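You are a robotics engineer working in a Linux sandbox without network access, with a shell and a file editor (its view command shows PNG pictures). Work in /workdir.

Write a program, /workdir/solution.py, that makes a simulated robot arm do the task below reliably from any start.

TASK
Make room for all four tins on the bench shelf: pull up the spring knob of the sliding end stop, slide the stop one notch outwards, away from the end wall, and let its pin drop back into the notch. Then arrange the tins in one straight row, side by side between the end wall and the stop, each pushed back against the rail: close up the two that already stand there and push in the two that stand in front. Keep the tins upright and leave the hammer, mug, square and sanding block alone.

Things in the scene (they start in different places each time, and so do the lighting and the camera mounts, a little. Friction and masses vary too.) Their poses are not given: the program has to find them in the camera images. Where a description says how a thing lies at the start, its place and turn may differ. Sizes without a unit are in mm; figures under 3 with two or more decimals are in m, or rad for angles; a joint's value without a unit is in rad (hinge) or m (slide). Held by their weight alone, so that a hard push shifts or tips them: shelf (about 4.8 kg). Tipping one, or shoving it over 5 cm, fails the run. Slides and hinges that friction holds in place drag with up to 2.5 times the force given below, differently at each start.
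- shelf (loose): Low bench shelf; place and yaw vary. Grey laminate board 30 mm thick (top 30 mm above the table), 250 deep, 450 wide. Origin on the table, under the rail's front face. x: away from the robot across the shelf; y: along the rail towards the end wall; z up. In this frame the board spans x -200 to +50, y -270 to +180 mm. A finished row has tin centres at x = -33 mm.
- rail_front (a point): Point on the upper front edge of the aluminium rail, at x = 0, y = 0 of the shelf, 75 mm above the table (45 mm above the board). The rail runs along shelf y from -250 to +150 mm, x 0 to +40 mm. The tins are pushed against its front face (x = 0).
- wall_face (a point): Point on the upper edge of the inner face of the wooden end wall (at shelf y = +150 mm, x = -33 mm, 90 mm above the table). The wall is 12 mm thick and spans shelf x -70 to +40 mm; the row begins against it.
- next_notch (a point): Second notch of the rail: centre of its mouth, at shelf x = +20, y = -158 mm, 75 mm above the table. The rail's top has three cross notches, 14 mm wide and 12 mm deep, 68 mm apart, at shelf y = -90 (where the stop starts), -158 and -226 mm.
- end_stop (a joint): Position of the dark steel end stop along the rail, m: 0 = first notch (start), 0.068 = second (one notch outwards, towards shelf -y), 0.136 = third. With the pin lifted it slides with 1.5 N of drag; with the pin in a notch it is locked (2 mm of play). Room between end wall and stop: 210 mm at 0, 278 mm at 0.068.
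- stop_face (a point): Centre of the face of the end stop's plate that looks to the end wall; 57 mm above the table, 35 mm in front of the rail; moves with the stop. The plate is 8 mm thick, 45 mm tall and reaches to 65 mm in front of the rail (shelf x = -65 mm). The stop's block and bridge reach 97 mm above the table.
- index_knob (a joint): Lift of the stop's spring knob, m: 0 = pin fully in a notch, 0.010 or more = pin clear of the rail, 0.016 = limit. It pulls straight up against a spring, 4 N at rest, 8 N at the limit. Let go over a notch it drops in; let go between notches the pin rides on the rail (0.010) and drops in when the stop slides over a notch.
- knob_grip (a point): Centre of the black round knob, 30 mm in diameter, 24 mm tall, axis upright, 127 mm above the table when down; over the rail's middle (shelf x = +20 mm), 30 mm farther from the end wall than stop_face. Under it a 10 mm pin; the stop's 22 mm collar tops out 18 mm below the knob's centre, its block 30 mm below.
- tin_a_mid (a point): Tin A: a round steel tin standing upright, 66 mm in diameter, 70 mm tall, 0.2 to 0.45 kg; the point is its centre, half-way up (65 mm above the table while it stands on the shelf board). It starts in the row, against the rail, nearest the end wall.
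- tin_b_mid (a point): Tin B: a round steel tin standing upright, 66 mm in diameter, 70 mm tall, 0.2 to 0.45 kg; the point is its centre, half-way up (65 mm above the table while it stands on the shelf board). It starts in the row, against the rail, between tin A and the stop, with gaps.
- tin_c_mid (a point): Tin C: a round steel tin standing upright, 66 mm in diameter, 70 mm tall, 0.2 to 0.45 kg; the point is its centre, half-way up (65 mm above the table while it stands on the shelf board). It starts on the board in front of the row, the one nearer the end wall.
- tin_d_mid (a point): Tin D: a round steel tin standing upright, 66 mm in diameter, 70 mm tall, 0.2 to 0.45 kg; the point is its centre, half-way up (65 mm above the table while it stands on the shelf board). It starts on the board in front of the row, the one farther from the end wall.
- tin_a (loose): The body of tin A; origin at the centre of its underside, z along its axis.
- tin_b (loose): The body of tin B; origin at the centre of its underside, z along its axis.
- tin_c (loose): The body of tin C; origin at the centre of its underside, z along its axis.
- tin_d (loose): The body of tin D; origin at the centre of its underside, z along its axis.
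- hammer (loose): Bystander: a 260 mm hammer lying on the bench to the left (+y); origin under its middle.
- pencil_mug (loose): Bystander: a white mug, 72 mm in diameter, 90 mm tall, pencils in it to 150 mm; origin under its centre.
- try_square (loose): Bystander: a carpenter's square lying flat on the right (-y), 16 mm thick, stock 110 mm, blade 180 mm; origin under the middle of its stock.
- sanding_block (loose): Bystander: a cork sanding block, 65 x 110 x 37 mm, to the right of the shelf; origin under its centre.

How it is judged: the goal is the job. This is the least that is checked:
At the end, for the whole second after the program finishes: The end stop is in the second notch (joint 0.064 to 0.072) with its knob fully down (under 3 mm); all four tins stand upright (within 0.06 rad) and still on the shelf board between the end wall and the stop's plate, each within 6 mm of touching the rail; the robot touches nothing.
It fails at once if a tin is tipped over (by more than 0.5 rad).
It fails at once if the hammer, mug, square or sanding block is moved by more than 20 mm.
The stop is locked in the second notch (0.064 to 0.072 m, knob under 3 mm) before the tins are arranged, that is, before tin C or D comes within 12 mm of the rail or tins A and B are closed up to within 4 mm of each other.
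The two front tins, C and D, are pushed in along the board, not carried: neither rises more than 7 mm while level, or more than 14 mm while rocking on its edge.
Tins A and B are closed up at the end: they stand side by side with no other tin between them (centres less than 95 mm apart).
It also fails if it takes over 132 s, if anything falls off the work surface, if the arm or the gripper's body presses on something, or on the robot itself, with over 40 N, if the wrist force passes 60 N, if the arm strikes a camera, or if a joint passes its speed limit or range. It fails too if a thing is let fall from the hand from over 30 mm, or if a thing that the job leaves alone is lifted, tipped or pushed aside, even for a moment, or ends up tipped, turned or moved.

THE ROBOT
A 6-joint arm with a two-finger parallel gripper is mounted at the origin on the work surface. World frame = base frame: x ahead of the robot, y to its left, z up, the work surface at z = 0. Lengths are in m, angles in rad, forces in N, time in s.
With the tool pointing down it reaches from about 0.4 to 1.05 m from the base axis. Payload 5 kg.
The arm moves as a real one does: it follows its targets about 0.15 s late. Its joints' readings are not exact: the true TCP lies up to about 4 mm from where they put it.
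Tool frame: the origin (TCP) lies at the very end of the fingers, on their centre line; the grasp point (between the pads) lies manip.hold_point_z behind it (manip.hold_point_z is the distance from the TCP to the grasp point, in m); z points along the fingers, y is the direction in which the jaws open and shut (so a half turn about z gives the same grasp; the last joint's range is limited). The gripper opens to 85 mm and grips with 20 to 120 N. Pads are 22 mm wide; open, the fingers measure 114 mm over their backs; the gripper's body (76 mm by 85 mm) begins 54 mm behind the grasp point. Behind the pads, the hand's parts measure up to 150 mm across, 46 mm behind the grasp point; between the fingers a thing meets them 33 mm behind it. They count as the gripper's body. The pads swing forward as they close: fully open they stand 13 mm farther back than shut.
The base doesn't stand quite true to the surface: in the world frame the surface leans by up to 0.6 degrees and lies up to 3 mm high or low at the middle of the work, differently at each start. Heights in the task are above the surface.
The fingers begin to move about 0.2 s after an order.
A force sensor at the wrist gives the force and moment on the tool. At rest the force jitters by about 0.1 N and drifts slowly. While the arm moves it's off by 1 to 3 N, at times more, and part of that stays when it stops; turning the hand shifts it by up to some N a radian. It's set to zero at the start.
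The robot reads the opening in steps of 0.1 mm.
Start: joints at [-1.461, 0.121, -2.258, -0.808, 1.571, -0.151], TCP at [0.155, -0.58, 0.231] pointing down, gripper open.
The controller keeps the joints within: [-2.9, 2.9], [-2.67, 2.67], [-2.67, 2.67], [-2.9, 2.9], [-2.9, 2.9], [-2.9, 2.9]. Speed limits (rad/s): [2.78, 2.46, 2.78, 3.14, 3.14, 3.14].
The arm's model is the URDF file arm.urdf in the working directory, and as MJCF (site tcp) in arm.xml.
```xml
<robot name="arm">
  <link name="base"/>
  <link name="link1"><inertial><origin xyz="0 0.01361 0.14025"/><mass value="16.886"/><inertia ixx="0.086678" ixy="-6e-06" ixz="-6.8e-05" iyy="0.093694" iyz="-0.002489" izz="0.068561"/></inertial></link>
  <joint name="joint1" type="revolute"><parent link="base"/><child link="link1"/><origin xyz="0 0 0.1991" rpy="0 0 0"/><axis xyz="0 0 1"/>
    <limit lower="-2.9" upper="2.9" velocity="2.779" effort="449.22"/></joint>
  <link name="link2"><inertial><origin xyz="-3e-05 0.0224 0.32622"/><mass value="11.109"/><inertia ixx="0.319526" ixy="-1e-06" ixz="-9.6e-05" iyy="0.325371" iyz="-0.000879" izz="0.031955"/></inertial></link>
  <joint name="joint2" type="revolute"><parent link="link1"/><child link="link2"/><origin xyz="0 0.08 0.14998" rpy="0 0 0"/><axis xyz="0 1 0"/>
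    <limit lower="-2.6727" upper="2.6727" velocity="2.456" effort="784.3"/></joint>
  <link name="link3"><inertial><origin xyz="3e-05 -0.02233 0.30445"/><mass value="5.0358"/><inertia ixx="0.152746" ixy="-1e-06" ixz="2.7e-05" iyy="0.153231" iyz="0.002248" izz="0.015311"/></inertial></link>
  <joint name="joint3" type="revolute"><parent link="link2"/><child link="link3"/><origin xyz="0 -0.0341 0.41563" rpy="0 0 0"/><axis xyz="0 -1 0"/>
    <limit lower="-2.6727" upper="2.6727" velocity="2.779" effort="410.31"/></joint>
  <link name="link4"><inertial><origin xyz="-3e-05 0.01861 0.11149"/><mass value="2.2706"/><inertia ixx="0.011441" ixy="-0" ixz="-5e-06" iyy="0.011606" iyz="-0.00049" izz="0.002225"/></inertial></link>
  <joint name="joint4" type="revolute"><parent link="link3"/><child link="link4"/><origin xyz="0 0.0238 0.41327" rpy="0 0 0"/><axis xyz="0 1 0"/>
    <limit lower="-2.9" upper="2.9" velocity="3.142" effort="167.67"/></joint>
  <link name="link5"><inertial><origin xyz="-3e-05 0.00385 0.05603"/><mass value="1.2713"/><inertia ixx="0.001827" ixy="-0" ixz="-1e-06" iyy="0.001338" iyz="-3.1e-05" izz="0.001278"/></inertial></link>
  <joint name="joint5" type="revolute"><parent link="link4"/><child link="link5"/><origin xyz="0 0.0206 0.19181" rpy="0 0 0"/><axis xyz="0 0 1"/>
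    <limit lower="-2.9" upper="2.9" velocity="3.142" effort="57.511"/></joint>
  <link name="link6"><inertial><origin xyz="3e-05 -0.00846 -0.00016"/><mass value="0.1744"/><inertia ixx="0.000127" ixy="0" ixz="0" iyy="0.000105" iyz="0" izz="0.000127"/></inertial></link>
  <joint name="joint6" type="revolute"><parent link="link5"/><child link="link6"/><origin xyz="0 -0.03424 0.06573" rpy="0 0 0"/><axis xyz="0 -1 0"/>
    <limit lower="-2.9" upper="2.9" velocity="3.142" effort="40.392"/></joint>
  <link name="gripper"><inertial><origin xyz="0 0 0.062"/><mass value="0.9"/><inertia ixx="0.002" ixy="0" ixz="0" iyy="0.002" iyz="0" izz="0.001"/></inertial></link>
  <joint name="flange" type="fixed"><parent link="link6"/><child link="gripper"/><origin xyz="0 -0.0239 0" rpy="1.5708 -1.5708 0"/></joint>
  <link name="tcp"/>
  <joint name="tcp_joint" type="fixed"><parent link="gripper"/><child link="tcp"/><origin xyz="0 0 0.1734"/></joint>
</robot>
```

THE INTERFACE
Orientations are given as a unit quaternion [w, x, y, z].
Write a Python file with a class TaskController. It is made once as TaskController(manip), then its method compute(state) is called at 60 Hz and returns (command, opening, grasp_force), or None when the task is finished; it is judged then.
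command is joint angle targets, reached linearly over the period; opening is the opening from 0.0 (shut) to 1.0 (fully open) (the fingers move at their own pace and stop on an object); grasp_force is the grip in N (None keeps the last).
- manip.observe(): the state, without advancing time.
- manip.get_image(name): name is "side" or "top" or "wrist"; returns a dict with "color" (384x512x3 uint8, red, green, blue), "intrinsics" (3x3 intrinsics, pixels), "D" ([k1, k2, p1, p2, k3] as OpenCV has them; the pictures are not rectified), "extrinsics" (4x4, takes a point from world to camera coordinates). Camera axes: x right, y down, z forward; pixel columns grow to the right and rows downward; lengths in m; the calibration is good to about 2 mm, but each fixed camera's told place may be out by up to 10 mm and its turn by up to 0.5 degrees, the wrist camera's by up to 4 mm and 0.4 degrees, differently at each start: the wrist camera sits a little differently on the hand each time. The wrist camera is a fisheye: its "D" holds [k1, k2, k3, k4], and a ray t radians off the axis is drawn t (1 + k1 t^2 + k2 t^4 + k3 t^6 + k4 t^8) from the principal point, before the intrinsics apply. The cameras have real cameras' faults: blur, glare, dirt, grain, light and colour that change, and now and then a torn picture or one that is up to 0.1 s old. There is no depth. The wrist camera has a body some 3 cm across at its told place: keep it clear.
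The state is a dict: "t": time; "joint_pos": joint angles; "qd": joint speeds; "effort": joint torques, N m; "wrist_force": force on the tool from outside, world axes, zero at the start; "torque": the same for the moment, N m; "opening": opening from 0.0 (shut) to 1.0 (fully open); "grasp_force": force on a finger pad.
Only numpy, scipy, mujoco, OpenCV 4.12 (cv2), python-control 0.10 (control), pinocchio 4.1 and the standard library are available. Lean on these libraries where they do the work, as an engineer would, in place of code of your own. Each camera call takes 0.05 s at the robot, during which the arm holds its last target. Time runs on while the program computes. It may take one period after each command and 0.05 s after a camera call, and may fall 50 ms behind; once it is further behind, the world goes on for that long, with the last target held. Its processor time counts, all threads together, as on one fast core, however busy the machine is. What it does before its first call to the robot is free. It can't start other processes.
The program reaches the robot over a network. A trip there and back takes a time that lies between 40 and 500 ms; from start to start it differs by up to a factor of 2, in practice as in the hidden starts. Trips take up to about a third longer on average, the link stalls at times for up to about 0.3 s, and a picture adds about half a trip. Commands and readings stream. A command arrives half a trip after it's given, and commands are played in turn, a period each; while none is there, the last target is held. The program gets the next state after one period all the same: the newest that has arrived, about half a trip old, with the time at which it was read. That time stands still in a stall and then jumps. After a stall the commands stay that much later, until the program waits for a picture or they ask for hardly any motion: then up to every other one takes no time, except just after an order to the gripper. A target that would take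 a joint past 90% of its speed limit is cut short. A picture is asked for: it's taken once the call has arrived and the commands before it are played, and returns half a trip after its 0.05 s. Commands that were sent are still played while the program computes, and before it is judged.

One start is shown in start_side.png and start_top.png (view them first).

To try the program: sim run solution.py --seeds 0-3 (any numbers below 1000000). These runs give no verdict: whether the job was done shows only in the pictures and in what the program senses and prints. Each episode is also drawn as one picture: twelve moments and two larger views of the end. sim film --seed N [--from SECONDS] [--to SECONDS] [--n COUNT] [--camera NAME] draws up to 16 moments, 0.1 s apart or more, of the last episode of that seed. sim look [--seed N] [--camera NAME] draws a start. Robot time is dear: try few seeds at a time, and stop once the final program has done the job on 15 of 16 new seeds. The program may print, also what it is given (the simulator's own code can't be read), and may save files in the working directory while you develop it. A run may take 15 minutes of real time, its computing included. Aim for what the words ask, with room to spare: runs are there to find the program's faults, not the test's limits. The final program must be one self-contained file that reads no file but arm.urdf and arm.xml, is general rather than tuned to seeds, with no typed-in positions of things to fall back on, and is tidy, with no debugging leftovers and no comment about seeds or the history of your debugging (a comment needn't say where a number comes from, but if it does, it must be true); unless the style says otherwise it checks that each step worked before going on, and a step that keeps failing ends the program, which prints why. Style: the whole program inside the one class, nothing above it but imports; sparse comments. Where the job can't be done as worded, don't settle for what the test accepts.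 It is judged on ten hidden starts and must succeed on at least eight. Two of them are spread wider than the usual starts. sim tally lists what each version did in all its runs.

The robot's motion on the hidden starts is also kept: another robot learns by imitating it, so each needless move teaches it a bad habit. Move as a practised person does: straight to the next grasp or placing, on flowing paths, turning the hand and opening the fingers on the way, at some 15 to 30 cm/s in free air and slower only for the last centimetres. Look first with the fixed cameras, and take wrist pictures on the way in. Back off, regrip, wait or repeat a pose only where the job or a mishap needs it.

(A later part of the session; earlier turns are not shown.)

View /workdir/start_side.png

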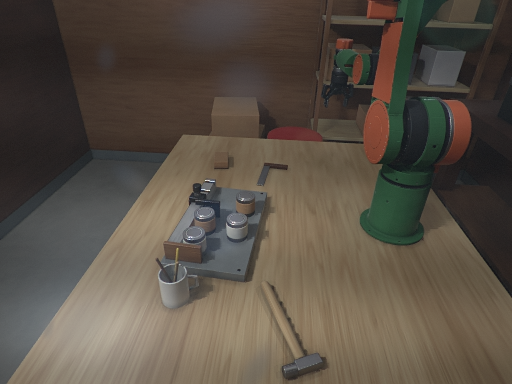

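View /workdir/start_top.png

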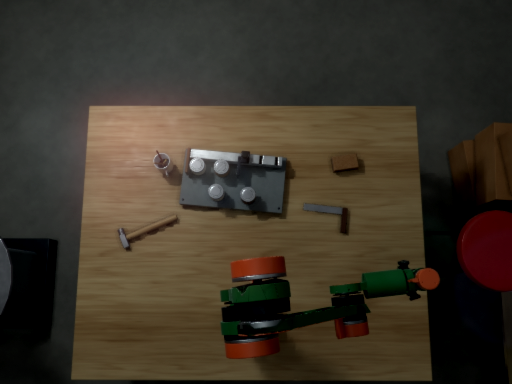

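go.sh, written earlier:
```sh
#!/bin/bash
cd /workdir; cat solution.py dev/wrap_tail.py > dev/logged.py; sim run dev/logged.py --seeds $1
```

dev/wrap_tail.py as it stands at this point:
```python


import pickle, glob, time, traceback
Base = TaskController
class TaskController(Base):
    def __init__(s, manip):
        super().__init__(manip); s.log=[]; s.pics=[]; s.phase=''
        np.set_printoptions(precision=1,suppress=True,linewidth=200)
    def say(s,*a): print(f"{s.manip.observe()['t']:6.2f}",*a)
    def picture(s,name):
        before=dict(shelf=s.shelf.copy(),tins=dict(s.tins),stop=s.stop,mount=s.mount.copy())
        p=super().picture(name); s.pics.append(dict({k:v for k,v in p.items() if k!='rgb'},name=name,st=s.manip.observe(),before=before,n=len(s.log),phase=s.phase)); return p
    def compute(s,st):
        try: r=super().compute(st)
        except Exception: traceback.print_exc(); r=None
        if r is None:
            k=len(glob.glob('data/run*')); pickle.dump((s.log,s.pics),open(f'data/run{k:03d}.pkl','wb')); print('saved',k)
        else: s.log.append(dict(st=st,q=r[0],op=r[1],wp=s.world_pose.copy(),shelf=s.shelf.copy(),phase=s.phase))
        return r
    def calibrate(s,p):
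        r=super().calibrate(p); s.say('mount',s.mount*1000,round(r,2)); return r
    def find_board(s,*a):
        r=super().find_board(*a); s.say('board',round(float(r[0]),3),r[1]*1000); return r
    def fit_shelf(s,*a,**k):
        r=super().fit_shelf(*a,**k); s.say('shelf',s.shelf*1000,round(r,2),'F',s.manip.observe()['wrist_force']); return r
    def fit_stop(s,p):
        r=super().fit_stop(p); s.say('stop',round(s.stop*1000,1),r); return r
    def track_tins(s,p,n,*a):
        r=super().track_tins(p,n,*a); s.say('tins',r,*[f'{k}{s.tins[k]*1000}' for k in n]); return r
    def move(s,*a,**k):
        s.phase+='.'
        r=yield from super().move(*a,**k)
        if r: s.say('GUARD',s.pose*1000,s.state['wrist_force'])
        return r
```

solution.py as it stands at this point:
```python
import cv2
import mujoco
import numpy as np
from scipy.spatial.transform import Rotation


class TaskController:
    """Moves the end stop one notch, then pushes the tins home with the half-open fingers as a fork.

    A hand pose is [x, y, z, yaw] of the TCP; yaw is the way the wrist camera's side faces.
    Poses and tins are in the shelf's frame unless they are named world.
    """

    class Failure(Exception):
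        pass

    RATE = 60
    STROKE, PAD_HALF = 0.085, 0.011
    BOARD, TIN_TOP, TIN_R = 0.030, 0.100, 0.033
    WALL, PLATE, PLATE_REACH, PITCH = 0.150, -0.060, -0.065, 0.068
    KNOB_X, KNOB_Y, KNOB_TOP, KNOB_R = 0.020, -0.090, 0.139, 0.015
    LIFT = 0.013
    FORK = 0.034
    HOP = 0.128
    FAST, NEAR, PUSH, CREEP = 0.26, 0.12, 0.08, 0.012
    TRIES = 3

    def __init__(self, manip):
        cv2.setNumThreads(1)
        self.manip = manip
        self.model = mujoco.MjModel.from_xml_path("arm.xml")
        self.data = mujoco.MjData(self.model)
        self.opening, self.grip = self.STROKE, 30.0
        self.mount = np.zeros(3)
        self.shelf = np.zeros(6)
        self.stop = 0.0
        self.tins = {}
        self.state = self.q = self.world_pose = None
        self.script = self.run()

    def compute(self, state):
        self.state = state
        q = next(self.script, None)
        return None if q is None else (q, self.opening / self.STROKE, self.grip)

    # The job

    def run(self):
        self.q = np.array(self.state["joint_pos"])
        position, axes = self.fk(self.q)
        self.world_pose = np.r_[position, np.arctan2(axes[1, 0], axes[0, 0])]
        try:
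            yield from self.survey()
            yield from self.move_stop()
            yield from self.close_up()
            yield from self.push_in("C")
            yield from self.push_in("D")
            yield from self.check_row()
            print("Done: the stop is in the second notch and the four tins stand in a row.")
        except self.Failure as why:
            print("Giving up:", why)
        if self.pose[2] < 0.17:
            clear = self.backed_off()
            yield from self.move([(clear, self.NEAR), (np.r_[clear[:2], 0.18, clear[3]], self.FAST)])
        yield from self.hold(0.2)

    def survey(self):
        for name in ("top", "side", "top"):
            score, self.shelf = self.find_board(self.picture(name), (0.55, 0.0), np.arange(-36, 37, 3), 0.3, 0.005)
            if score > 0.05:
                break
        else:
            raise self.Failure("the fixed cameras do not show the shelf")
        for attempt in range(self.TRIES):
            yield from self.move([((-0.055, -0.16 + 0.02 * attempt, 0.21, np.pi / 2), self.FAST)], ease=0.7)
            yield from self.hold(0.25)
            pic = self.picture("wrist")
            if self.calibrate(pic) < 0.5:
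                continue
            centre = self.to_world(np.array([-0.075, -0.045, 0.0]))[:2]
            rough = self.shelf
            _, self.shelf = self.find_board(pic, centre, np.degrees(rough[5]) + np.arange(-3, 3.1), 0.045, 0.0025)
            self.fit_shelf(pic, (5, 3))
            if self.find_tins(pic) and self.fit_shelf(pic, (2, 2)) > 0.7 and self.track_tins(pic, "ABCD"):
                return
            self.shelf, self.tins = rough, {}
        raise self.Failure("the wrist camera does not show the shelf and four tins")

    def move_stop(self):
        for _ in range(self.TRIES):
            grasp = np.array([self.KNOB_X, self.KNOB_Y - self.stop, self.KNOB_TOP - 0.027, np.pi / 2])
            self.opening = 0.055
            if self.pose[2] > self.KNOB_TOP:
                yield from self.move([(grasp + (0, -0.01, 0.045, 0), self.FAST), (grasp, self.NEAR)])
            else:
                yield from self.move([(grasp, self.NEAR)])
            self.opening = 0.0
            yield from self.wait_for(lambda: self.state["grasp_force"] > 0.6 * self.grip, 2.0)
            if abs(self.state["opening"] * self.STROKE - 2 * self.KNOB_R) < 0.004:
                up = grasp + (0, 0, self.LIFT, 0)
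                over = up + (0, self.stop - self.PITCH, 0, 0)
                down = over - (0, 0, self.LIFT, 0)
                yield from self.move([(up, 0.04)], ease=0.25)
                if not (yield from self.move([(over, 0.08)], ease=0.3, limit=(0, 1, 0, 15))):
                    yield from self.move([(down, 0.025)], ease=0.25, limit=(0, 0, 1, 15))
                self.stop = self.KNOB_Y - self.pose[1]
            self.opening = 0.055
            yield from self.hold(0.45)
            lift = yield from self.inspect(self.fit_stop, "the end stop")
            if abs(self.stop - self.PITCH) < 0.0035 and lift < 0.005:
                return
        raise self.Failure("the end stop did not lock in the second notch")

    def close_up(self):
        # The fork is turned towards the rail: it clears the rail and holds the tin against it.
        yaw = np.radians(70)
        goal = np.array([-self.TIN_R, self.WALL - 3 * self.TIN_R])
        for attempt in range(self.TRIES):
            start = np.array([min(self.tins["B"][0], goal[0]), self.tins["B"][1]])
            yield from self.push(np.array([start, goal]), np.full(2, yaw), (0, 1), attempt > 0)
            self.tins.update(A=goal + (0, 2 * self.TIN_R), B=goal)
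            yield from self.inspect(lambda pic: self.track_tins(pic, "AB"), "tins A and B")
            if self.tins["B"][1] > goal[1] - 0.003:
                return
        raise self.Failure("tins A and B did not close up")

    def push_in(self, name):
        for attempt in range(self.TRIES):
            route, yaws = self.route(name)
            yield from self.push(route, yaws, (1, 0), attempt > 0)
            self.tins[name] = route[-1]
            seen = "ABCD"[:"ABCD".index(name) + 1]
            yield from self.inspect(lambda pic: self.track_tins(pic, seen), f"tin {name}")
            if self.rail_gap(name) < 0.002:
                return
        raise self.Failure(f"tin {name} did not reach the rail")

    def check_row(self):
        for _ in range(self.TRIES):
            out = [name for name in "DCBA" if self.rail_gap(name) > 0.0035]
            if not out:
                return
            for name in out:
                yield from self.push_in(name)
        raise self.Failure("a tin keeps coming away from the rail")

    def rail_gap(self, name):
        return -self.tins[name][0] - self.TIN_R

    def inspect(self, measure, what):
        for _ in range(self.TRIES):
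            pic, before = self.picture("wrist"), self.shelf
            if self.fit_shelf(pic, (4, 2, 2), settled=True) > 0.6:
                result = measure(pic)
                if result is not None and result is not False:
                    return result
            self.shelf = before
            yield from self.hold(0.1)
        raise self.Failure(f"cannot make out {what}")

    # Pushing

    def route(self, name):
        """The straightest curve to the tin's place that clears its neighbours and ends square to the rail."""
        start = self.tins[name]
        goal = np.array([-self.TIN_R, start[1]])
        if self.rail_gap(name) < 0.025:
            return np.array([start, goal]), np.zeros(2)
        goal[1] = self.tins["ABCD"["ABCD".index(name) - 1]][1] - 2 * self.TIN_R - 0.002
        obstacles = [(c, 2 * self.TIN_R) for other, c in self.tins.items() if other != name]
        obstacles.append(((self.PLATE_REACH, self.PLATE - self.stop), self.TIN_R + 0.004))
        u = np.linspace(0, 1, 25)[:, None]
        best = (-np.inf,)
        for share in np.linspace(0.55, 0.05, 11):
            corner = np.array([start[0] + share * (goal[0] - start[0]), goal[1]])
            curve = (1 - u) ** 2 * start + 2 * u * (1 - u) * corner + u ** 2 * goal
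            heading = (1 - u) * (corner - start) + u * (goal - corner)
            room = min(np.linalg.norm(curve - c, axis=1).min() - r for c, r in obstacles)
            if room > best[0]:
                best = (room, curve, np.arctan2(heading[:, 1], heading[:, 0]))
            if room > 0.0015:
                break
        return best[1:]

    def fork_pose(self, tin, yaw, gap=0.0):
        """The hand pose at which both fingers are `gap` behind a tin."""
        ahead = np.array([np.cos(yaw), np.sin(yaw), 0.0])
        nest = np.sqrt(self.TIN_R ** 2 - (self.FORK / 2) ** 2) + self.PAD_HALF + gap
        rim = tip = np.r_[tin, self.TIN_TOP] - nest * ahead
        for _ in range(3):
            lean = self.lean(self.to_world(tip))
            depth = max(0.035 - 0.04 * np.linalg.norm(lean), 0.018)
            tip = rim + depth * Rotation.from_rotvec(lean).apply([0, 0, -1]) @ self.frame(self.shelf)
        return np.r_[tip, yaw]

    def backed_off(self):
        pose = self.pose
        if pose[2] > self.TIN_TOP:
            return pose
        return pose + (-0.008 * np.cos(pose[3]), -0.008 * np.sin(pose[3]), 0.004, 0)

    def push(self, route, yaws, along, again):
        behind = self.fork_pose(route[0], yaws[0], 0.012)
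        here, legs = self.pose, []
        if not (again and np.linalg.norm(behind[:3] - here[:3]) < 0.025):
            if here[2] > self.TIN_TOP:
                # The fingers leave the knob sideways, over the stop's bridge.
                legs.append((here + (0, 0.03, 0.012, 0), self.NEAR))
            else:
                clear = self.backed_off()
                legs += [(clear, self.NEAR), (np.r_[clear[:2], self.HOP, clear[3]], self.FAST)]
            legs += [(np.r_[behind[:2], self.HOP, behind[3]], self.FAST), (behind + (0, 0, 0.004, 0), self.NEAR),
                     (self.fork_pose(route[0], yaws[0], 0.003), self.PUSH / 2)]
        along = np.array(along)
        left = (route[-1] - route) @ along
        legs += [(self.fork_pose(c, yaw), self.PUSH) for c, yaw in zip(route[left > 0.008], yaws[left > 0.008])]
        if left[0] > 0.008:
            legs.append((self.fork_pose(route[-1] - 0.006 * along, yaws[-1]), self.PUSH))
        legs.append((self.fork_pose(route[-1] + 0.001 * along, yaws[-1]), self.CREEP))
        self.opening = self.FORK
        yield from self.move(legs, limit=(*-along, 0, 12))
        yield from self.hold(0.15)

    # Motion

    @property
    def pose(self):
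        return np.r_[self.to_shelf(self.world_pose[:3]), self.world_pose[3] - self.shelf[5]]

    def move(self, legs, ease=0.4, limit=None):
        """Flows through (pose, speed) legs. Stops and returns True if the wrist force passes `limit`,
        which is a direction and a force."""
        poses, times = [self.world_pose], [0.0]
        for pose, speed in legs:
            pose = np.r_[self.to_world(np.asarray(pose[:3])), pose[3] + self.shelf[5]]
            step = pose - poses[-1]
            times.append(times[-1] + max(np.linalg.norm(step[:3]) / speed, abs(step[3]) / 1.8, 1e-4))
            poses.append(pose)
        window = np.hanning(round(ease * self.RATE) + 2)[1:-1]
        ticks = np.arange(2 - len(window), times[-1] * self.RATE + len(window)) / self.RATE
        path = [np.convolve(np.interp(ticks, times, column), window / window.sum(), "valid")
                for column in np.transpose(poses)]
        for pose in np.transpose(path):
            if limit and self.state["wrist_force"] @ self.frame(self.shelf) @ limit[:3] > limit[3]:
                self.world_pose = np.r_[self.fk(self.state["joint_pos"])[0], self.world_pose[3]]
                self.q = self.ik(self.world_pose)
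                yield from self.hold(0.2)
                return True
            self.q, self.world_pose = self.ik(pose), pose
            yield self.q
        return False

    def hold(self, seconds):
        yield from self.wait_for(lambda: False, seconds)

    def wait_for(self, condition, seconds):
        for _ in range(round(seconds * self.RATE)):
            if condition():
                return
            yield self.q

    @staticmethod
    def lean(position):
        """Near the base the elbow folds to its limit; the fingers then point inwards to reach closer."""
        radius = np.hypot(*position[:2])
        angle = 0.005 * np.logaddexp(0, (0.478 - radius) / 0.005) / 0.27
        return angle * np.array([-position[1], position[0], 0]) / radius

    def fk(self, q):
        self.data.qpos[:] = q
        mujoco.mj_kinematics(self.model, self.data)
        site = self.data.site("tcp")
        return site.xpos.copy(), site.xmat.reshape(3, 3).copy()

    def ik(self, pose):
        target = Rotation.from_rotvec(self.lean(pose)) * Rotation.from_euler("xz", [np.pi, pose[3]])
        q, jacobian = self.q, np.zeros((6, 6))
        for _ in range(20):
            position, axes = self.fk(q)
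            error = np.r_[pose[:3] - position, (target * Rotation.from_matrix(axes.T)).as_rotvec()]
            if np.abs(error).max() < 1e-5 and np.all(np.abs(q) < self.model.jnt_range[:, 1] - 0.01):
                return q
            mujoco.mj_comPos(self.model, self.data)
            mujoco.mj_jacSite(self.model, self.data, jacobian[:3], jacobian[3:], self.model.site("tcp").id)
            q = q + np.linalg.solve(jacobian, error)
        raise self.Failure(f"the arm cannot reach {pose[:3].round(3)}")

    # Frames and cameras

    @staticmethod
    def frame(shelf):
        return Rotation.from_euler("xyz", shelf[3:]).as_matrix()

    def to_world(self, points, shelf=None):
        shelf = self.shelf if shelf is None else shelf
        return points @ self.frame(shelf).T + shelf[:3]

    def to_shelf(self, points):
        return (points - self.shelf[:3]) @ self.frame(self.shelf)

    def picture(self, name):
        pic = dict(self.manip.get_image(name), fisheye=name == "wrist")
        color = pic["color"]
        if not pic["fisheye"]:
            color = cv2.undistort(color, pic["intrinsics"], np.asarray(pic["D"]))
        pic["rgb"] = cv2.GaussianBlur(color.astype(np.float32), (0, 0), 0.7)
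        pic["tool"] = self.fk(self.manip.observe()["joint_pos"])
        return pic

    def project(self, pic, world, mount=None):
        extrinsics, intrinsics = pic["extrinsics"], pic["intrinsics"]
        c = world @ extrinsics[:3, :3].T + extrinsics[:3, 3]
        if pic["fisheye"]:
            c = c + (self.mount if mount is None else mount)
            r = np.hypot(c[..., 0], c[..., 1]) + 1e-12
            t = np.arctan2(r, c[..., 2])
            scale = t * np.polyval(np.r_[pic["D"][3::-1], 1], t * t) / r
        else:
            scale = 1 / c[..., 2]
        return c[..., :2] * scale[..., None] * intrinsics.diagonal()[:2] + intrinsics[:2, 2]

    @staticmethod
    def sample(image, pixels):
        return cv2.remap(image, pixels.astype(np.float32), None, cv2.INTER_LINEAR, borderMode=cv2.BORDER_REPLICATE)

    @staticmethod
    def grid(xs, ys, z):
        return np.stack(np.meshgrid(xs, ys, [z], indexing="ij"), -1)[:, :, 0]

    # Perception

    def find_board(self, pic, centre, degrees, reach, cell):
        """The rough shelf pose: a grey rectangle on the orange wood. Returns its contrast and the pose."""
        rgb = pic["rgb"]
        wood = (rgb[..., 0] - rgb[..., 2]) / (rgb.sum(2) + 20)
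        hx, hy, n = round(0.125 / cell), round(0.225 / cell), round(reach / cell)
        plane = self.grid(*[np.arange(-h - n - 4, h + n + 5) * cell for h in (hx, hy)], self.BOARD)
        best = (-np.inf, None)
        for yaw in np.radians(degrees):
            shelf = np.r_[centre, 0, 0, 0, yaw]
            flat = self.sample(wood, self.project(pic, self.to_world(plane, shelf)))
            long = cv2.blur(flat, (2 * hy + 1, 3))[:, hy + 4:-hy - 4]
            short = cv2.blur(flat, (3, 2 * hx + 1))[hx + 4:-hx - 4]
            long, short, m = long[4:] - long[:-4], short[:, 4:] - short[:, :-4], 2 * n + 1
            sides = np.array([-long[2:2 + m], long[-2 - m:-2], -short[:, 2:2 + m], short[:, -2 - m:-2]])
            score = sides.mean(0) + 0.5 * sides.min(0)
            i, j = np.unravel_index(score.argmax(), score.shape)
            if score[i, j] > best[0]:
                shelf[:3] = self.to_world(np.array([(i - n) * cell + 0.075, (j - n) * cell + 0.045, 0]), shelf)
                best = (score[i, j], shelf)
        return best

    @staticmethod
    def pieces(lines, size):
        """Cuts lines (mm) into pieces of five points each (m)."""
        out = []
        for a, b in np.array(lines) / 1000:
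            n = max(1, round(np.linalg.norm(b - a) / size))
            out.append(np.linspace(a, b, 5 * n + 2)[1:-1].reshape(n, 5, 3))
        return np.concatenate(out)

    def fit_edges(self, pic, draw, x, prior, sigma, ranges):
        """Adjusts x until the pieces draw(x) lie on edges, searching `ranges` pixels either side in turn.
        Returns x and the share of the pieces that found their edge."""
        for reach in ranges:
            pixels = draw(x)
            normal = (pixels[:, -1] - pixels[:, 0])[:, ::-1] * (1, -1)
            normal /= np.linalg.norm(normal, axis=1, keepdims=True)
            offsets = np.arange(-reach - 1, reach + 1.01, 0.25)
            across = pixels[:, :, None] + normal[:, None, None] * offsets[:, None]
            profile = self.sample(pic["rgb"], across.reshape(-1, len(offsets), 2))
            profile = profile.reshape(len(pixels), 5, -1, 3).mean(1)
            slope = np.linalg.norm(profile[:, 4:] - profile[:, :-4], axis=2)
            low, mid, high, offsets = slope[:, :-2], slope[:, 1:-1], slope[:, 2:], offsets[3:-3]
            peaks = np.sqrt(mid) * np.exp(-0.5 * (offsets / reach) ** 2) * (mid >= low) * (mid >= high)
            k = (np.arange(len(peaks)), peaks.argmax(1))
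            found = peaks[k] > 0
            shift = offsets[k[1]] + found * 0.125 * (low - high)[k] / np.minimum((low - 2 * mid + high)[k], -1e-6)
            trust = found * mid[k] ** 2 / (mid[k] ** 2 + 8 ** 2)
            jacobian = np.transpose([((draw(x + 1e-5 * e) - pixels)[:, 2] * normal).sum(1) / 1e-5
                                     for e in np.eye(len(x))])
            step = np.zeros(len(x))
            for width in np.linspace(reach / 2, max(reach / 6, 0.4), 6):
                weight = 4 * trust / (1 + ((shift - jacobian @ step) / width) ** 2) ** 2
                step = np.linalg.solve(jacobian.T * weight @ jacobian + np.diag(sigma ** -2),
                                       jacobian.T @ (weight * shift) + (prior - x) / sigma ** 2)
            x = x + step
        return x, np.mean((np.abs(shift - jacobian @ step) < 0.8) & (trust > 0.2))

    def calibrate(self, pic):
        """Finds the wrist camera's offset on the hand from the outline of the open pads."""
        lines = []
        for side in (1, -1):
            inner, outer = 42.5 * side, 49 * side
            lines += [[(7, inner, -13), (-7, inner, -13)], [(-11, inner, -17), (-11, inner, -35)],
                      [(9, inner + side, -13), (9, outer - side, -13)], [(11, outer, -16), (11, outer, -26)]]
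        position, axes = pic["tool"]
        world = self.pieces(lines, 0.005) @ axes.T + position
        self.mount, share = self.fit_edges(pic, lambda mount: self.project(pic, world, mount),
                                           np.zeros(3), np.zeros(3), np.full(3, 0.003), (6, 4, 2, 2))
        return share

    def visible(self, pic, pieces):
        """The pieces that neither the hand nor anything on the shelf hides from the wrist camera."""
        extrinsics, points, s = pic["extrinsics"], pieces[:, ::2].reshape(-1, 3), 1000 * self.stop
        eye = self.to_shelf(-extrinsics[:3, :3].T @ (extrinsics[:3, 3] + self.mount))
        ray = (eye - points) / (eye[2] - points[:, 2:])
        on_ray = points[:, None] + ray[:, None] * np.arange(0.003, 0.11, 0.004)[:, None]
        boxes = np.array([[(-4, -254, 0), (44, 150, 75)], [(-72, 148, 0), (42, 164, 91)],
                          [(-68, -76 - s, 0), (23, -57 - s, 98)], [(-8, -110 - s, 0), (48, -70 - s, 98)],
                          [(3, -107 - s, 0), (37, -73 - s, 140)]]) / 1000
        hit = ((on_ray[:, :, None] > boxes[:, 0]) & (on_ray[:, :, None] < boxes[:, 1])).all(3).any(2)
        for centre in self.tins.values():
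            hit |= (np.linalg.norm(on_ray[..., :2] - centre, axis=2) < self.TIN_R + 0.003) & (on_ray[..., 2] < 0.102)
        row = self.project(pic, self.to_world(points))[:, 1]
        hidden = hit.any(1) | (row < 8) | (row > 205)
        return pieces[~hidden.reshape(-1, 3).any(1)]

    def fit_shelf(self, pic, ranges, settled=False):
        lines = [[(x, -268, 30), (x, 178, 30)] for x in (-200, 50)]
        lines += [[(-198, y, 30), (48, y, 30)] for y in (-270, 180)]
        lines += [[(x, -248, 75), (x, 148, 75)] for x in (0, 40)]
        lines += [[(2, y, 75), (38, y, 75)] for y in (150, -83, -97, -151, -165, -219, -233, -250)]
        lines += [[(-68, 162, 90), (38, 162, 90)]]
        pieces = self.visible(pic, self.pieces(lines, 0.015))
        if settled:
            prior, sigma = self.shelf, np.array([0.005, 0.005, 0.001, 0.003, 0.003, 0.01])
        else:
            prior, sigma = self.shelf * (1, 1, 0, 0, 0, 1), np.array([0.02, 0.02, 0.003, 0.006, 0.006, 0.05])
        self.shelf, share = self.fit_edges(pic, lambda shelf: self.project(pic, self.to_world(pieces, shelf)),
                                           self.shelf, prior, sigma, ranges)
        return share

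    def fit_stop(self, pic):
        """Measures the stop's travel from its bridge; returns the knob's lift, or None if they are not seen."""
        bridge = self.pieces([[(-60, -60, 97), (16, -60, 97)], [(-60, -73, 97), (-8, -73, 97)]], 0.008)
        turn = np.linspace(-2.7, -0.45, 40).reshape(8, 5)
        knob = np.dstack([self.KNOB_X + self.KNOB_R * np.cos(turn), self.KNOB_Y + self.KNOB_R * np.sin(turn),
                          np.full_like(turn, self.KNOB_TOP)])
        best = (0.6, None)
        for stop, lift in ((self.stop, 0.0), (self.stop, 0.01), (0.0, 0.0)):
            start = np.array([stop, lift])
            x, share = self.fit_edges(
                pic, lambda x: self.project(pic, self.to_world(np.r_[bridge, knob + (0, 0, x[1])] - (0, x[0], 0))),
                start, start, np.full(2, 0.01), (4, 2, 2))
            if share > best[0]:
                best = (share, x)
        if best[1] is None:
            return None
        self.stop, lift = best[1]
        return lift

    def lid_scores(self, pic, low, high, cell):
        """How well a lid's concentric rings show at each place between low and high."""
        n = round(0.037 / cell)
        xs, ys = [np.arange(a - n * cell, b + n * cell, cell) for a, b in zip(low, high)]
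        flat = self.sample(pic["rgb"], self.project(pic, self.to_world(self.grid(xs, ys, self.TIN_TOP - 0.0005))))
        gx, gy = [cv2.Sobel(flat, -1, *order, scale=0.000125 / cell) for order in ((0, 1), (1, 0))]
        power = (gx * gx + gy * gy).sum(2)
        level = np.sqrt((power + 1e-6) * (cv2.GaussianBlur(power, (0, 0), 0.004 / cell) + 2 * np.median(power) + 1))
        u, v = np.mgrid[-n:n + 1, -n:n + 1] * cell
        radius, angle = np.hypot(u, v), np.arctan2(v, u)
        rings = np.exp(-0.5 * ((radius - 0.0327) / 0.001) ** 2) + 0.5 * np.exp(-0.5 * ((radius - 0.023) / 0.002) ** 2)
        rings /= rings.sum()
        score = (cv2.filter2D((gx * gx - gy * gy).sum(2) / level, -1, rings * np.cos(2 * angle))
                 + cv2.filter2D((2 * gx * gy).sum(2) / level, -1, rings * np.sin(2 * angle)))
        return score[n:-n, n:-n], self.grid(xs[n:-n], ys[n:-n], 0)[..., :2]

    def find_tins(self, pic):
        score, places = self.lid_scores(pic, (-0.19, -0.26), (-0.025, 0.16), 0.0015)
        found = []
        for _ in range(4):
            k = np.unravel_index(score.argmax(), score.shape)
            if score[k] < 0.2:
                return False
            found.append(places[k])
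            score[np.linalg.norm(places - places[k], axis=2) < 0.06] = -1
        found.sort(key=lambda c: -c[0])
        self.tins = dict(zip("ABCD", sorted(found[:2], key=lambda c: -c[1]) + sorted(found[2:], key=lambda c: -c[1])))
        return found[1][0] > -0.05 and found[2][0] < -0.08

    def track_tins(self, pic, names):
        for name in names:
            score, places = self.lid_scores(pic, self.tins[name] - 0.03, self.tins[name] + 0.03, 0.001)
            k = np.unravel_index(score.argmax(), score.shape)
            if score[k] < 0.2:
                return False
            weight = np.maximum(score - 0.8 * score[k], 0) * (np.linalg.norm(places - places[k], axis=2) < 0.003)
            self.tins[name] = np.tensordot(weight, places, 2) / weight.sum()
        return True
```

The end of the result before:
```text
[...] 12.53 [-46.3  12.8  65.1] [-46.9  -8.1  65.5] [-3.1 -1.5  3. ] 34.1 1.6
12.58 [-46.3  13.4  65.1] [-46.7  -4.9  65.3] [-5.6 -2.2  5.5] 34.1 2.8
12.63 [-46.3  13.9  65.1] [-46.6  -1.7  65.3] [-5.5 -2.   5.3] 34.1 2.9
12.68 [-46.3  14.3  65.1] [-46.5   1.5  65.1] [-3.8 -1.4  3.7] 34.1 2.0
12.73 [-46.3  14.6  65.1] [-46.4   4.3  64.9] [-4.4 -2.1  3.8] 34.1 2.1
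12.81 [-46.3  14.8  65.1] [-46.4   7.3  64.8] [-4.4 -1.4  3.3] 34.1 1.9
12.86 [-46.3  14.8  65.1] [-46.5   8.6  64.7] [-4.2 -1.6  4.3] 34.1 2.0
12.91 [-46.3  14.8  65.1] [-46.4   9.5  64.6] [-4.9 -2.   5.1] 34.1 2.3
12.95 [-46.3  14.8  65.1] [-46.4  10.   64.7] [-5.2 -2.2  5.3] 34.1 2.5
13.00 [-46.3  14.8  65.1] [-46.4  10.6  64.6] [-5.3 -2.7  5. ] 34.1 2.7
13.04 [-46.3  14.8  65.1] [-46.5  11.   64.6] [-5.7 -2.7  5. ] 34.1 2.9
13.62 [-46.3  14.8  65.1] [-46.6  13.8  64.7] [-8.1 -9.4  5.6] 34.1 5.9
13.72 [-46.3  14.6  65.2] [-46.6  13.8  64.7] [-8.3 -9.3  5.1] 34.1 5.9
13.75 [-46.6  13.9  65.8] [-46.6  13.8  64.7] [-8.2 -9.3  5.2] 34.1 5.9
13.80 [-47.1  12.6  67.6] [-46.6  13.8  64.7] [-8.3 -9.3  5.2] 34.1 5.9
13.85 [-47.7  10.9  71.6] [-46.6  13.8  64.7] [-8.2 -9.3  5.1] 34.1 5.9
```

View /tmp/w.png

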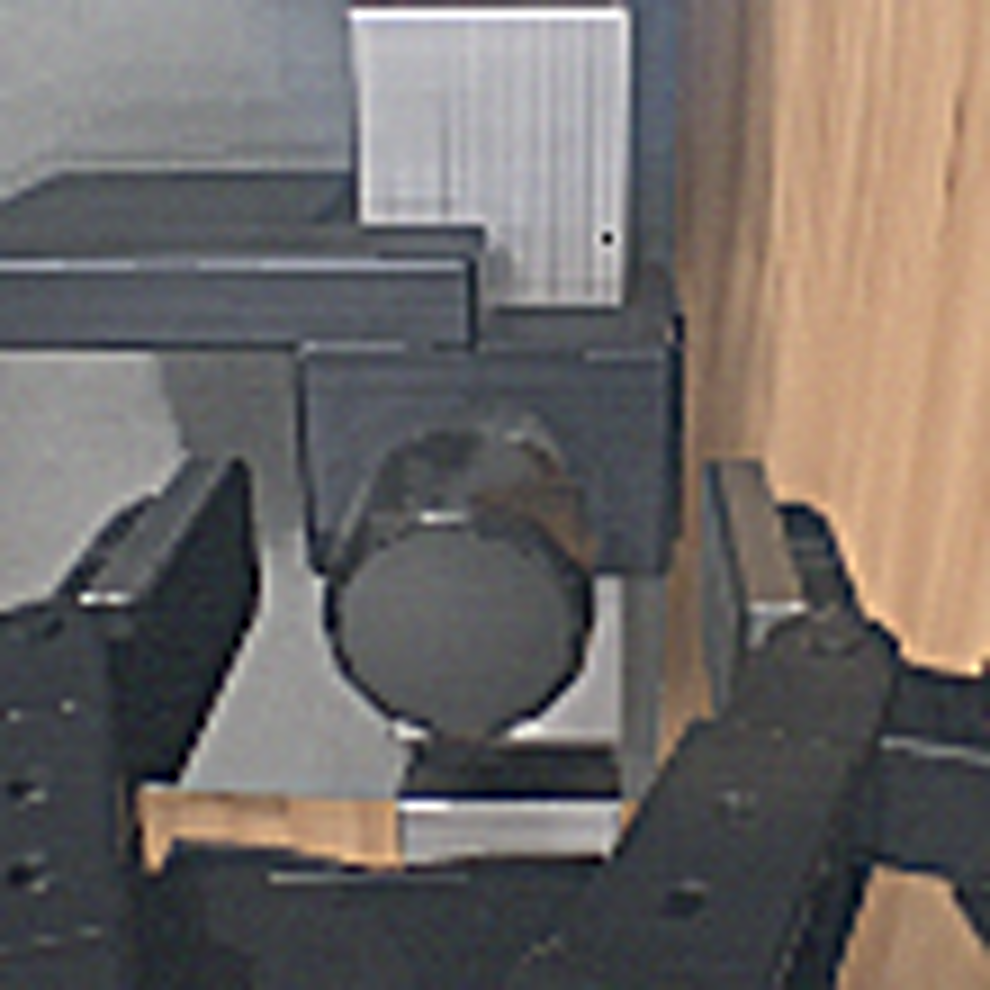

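```bash
cd /workdir; python - <<'E'
s=open('solution.py').read()
a=s.index("    # The job");b=s.index("    # Pushing")
s=s[:a]+'''    # The job

    def run(self):
        self.q = np.array(self.state["joint_pos"])
        position, axes = self.fk(self.q)
        self.world_pose = np.r_[position, np.arctan2(axes[1, 0], axes[0, 0])]
        try:
            yield from self.survey()
            yield from self.move_stop()
            yield from self.close_up()
            yield from self.push_in("C")
            yield from self.push_in("D")
            yield from self.check_row()
            print("Done: the stop is in the second notch and the four tins stand in a row.")
        except self.Failure as why:
            print("Giving up:", why)
        legs = self.way_out()
        if legs:
            yield from self.move(legs + [(legs[-1][0] + (0, 0, 0.04, 0), self.FAST)])

    def survey(self):
        for name in ("top", "side", "top"):
            score, rough = self.find_board(self.picture(name), (0.55, 0.0), np.arange(-36, 37, 3), 0.3, 0.005)
            if score > 0.05:
                break
        else:
            raise self.Failure("the fixed cameras do not show the shelf")
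        for attempt in range(self.TRIES):
            self.shelf, self.tins = rough, {}
            pic = yield from self.overview(attempt)
            if self.calibrate(pic) < 0.5:
                continue
            centre = self.to_world(np.array([-0.075, -0.045, 0.0]))[:2]
            _, self.shelf = self.find_board(pic, centre, np.degrees(rough[5]) + np.arange(-3, 3.1), 0.045, 0.0025)
            self.fit_shelf(pic, (5, 3))
            if self.find_tins(pic) and self.fit_shelf(pic, (2, 2)) > 0.7 and self.track_tins(pic, "ABCD"):
                return
        raise self.Failure("the wrist camera does not show the shelf and four tins")

    def overview(self, attempt):
        pose = np.array([-0.055, -0.16 + 0.025 * attempt, 0.21, np.pi / 2])
        legs = self.way_out()
        yield from self.move(legs + [(pose, self.FAST)], ease=0.4 if legs else 0.7)
        yield from self.hold(0.2)
        return self.picture("wrist")

    def inspect(self, measure, what):
        """Refits the shelf and applies measure(pic): from where the hand is, failing that from above."""
        for attempt in range(-2, self.TRIES):
            pic = self.picture("wrist") if attempt < 0 else (yield from self.overview(attempt))
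            before = self.shelf
            if self.fit_shelf(pic, (5, 3, 2), settled=True) > 0.6:
                if measure(pic) or (attempt >= 0 and self.find_tins(pic) and measure(pic)):
                    return
            self.shelf = before
        raise self.Failure(f"cannot make out {what}")

    def move_stop(self):
        for _ in range(self.TRIES):
            grasp = np.array([self.KNOB_X, self.KNOB_Y - self.stop, self.KNOB_TOP - 0.027 + self.lift, np.pi / 2])
            legs = [] if self.at_knob() else [(grasp + (0, -0.01, 0.045, 0), self.FAST)]
            self.opening = 0.055
            yield from self.move(legs + [(grasp + (0, 0, 0.008, 0) * np.array(len(legs)), self.NEAR), (grasp, 0.05)])
            self.opening = 0.0
            yield from self.wait_for(lambda: self.state["grasp_force"] > 0.6 * self.GRIP, 2.0)
            if abs(self.state["opening"] * self.STROKE - 2 * self.KNOB_R) < 0.004:
                # Friction in the joints leaves the hand off its target, so work from where it really is.
                up = np.r_[self.KNOB_X, self.felt()[1:] + (0, self.LIFT - self.lift), np.pi / 2]
                travel = self.PITCH - self.stop
                over = up - (0, travel + np.sign(travel) * self.STICTION, 0, 0)
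                yield from self.move([(up, 0.04), (over, 0.08)], ease=0.25, limit=((0, np.sign(travel), 0), 15))
                self.stop += up[1] - self.pose[1]
            self.opening = 0.05
            yield from self.hold(0.4)
            yield from self.inspect(self.fit_stop, "the end stop")
            if abs(self.stop - self.PITCH) < 0.004 and self.lift == 0:
                return
        raise self.Failure("the end stop did not lock in the second notch")

    def close_up(self):
        # The fork is turned towards the rail: it clears the rail and holds the tin against it.
        yaw = np.radians(70)
        goal = np.array([-self.TIN_R - 0.0005, self.WALL - 3 * self.TIN_R])
        for _ in range(self.TRIES):
            start = np.array([min(self.tins["B"][0], goal[0]), self.tins["B"][1]])
            yield from self.push(np.linspace(start, goal, 25), np.full(25, yaw), np.array([0, 1]))
            self.tins.update(A=goal + (0, 2 * self.TIN_R), B=goal)
            yield from self.inspect(lambda pic: self.track_tins(pic, "AB"), "tins A and B")
            if self.tins["B"][1] > goal[1] - 0.003:
                return
        raise self.Failure("tins A and B did not close up")

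    def push_in(self, name):
        nearby = [other for other in "ABCD" if -2 <= ord(other) - ord(name) <= 0]
        for _ in range(self.TRIES):
            route, yaws = self.route(name)
            yield from self.push(route, yaws, np.array([1, 0]))
            self.tins[name] = route[-1]
            yield from self.inspect(lambda pic: self.track_tins(pic, nearby), f"tin {name}")
            if self.rail_gap(name) < 0.002:
                return
        raise self.Failure(f"tin {name} did not reach the rail")

    def check_row(self):
        for name in "DCBA":
            if self.rail_gap(name) > 0.0035:
                yield from self.push_in(name)
        if max(map(self.rail_gap, self.tins)) > 0.0035:
            raise self.Failure("a tin keeps coming away from the rail")

    def rail_gap(self, name):
        return -self.tins[name][0] - self.TIN_R

'''+s[b:]
a=s.index("    def backed_off");b=s.index("    def hold(")
s=s[:a]+'''    def push(self, route, yaws, along):
        behind = self.fork_pose(route[0], yaws[0], 0.012)
        legs = []
        if np.linalg.norm((behind - self.pose) * (1, 1, 1, 0.03)) > 0.018:
            legs = self.way_out() + [(np.r_[behind[:2], self.HOP, behind[3]], self.FAST),
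                                     (behind + (0, 0, 0.004, 0), self.NEAR),
                                     (self.fork_pose(route[0], yaws[0], 0.003), self.PUSH / 2)]
        left = (route[-1] - route) @ along
        legs += [(self.fork_pose(c, yaw), self.PUSH if d > 0.005 else self.CREEP) for c, yaw, d in zip(route, yaws, left)]
        legs.append((self.fork_pose(route[-1] + 0.001 * along, yaws[-1]), self.CREEP))
        yield from self.move(legs, limit=(np.r_[-along, 0], 12), opening=self.FORK)
        yield from self.hold(0.15)

    # Motion

    @property
    def pose(self):
        return np.r_[self.to_shelf(self.world_pose[:3]), self.world_pose[3] - self.shelf[5]]

    def felt(self):
        return self.to_shelf(self.fk(self.state["joint_pos"])[0])

    def at_knob(self):
        return np.linalg.norm(self.pose[:3] - (self.KNOB_X, self.KNOB_Y - self.stop, self.KNOB_TOP - 0.02)) < 0.025

    def way_out(self):
        """Legs that free the fingers: sideways off the knob, or back and up from a tin."""
        pose = self.pose
        if self.at_knob():
            return [(np.r_[pose[0], pose[1] + 0.04, self.HOP, pose[3]], self.FAST * 0.7)]
        if pose[2] > self.HOP:
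            return []
        back = pose + (-0.008 * np.cos(pose[3]), -0.008 * np.sin(pose[3]), 0.004, 0)
        return [(back, self.NEAR), (np.r_[back[:2], self.HOP, back[3]], self.FAST)]

    def move(self, legs, ease=0.4, limit=None, opening=None):
        """Flows through (pose, speed) legs and sets the opening after the first. Stops early and
        returns True if the wrist force passes limit = (direction, newtons)."""
        poses, times = [self.world_pose], [0.0]
        for pose, speed in legs:
            pose = np.r_[self.to_world(pose[:3]), pose[3] + self.shelf[5]]
            step = pose - poses[-1]
            times.append(times[-1] + max(np.linalg.norm(step[:3]) / speed, abs(step[3]) / self.TURN, 1e-4))
            poses.append(pose)
        window = np.hanning(round(ease * self.RATE) + 2)[1:-1]
        ticks = np.arange(2 - len(window), times[-1] * self.RATE + len(window)) / self.RATE
        path = [np.convolve(np.interp(ticks, times, column), window / window.sum(), "valid")
                for column in np.transpose(poses)]
        for k, pose in enumerate(np.transpose(path)):
            if limit and self.state["wrist_force"] @ self.frame(self.shelf) @ limit[0] > limit[1]:
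                yield from self.move([(np.r_[self.felt(), self.pose[3]], self.FAST)], ease=0.15)
                return True
            if opening and k / self.RATE > times[1] + ease / 2:
                self.opening = opening
            self.q, self.world_pose = self.ik(pose), pose
            yield self.q
        return False

'''+s[b:]
s=s.replace('''    LIFT = 0.013
''','''    LIFT, GRIP, STICTION = 0.0135, 22.0, 0.0012
''').replace("CREEP = 0.26, 0.12, 0.08, 0.012","CREEP, TURN = 0.26, 0.14, 0.08, 0.015, 1.8")
s=s.replace("self.opening, self.grip = self.STROKE, 30.0","self.opening = self.STROKE").replace("self.grip)","self.GRIP)").replace("        self.stop = 0.0\n","        self.stop = self.lift = 0.0\n")
s=s.replace('''            return np.array([start, goal]), np.zeros(2)
        goal[1] = self.tins["ABCD"["ABCD".index(name) - 1]][1] - 2 * self.TIN_R - 0.002
''','''            return np.linspace(start, goal, 25), np.zeros(25)
        edge = self.tins[chr(ord(name) - 1)][1] - self.TIN_R if name != "A" else self.WALL
        goal[1] = max(edge - self.TIN_R - 0.002, self.PLATE - self.stop + self.TIN_R + 0.004)
''')
s=s.replace('''"""Measures the stop's travel from its bridge; returns the knob's lift, or None if they are not seen."""''','''"""Measures the stop's travel from its bridge, and from the knob's outline whether the pin is down."""''')
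s=s.replace('''        if best[1] is None:
            return None
        self.stop, lift = best[1]
        return lift
''','''        if best[1] is None:
            return False
        self.raw = best
        self.stop, self.lift = best[1][0], 0.01 * (best[1][1] > 0.002)
        return True
''')
s=s.replace('''        found.sort(key=lambda c: -c[0])
''','''        if self.tins:
            distance = np.linalg.norm(np.array(list(self.tins.values()))[:, None] - found, axis=2)
            self.tins = {name: found[k] for name, k in zip(self.tins, linear_sum_assignment(distance)[1])}
            return True
        found.sort(key=lambda c: -c[0])
''').replace("from scipy.spatial","from scipy.optimize import linear_sum_assignment\nfrom scipy.spatial")
open('solution.py','w').write(s)
w=open('dev/wrap_tail.py').read().replace("round(s.stop*1000,1),r)","round(s.stop*1000,1),r,s.raw[0],s.raw[1]*1000)").replace("s.phase=''","s.phase=''; s.raw=(0,np.zeros(2))")
open('dev/wrap_tail.py','w').write(w)
E
dev/go.sh 6,2
```

```text
seed 6: ran (24.62 s, 0.1 s of it while the program computed)
  peaks (forces smoothed over 0.04 s; joint_speed as a share of its limit): {'wrist_N': 15.39, 'joint_speed': 0.65}
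  printed:
      0.31 board 0.264 [580.  85.   0.   0.   0.   0.]
      4.03 mount [ 0.6 -0.1 -3.2] 1.0
      4.03 board 0.108 [584.   82.3   0.    0.    0.  -34.9]
      4.03 shelf [582.7  81.7   0.3  -0.4   5.  -40.6] 0.89 F [-0.9 -1.4 -0.2]
      4.03 shelf [582.7  81.6   0.4   0.3   5.  -39.9] 1.0 F [-0.9 -1.4 -0.2]
      4.09 tins True A[-34.2 107.6] B[-34.6 -18.1] C[-148.4   59.4] D[-147.3 -148.7]
      8.34 shelf [581.6  81.7   0.5  -0.3   5.3 -42.7] 0.97 F [-0.9 -1.2  0.1]
      8.34 stop 69.2 True 0.9166666666666666 [69.2 -3.5]
     11.81 shelf [580.2  81.1   0.2  -0.4   6.1 -46.5] 0.97 F [-1.5 -6.7  2.4]
     11.81 tins True A[-33.6 117.6] B[-32.4  51.1]
     17.40 shelf [580.6  82.   -0.3   3.3   5.8 -42.3] 0.95 F [-1.6 -0.2  0.7]
     17.40 tins True A[-33.9 118.7] B[-33.4  51.8] C[-33.  -17.1]
     22.23 shelf [580.8  82.2   0.1   4.    5.6 -44.5] 0.92 F [-1.5 -0.2  0.5]
     22.23 tins True B[-33.   51.7] C[-33.4 -17. ] D[-32.4 -85.1]
    Done: the stop is in the second notch and the four tins stand in a row.
    saved 1
seed 2: stopped at 18.93 s: the force at the wrist passed 60 N (18.93 s, 0.06 s of it while the program computed)
  peaks (forces smoothed over 0.04 s; joint_speed as a share of its limit): {'wrist_N': 63.59, 'joint_speed': 0.48}
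  printed:
      0.37 board 0.295 [ 688.7  -19.6    0.     0.     0.  -104.7]
      4.21 mount [-0.5  1.4  1. ] 1.0
      4.21 board 0.104 [ 685.4  -26.8    0.     0.     0.  -104.7]
      4.21 shelf [ 683.4  -27.6   -2.9    3.7    1.9 -109.8] 0.94 F [-0.5  0.3  0.2]
      4.21 shelf [ 683.5  -27.4   -2.9    3.6    0.7 -109.3] 0.97 F [-0.5  0.3  0.2]
      4.28 tins True A[-34.8 111.3] B[-35.    6.2] C[-142.7   33.6] D[-134.3 -122.7]
      8.78 shelf [ 684.2  -27.7   -2.7    5.    -0.6 -108.4] 0.96 F [-0.4  0.2 -0. ]
      8.78 stop 69.8 True 0.6666666666666666 [69.8 -4.7]
     12.21 shelf [ 683.6  -28.2   -2.4    5.8   -0.3 -110.6] 0.97 F [-11.8 -15.4  13.8]
     12.21 tins True A[-35.5 117.6] B[-33.5  51.9]
     12.37 GUARD [ -45.5   11.6   67.2 1224. ] [-11.9 -15.4  13.8]
     13.13 shelf [ 683.6  -28.2   -2.4    6.4   -0.7 -112.3] 0.97 F [-0.3  0.4  0.1]
     13.13 tins True A[-35.5 117.6] B[-33.5  51.8] C[-61.3 -45.6]
     17.47 shelf [ 682.1  -27.9   -2.6    5.4   -0.6 -106.8] 0.86 F [-0.2  0.2 -0.1]
     17.47 tins True A[-34.1 118.8] B[-32.9  52.4] C[-62.3 -13. ]
seed 2 drawn, picture: /workdir/pics/film_7_2.png
seed 6 drawn, picture: /workdir/pics/film_7_6.png
2 run
```

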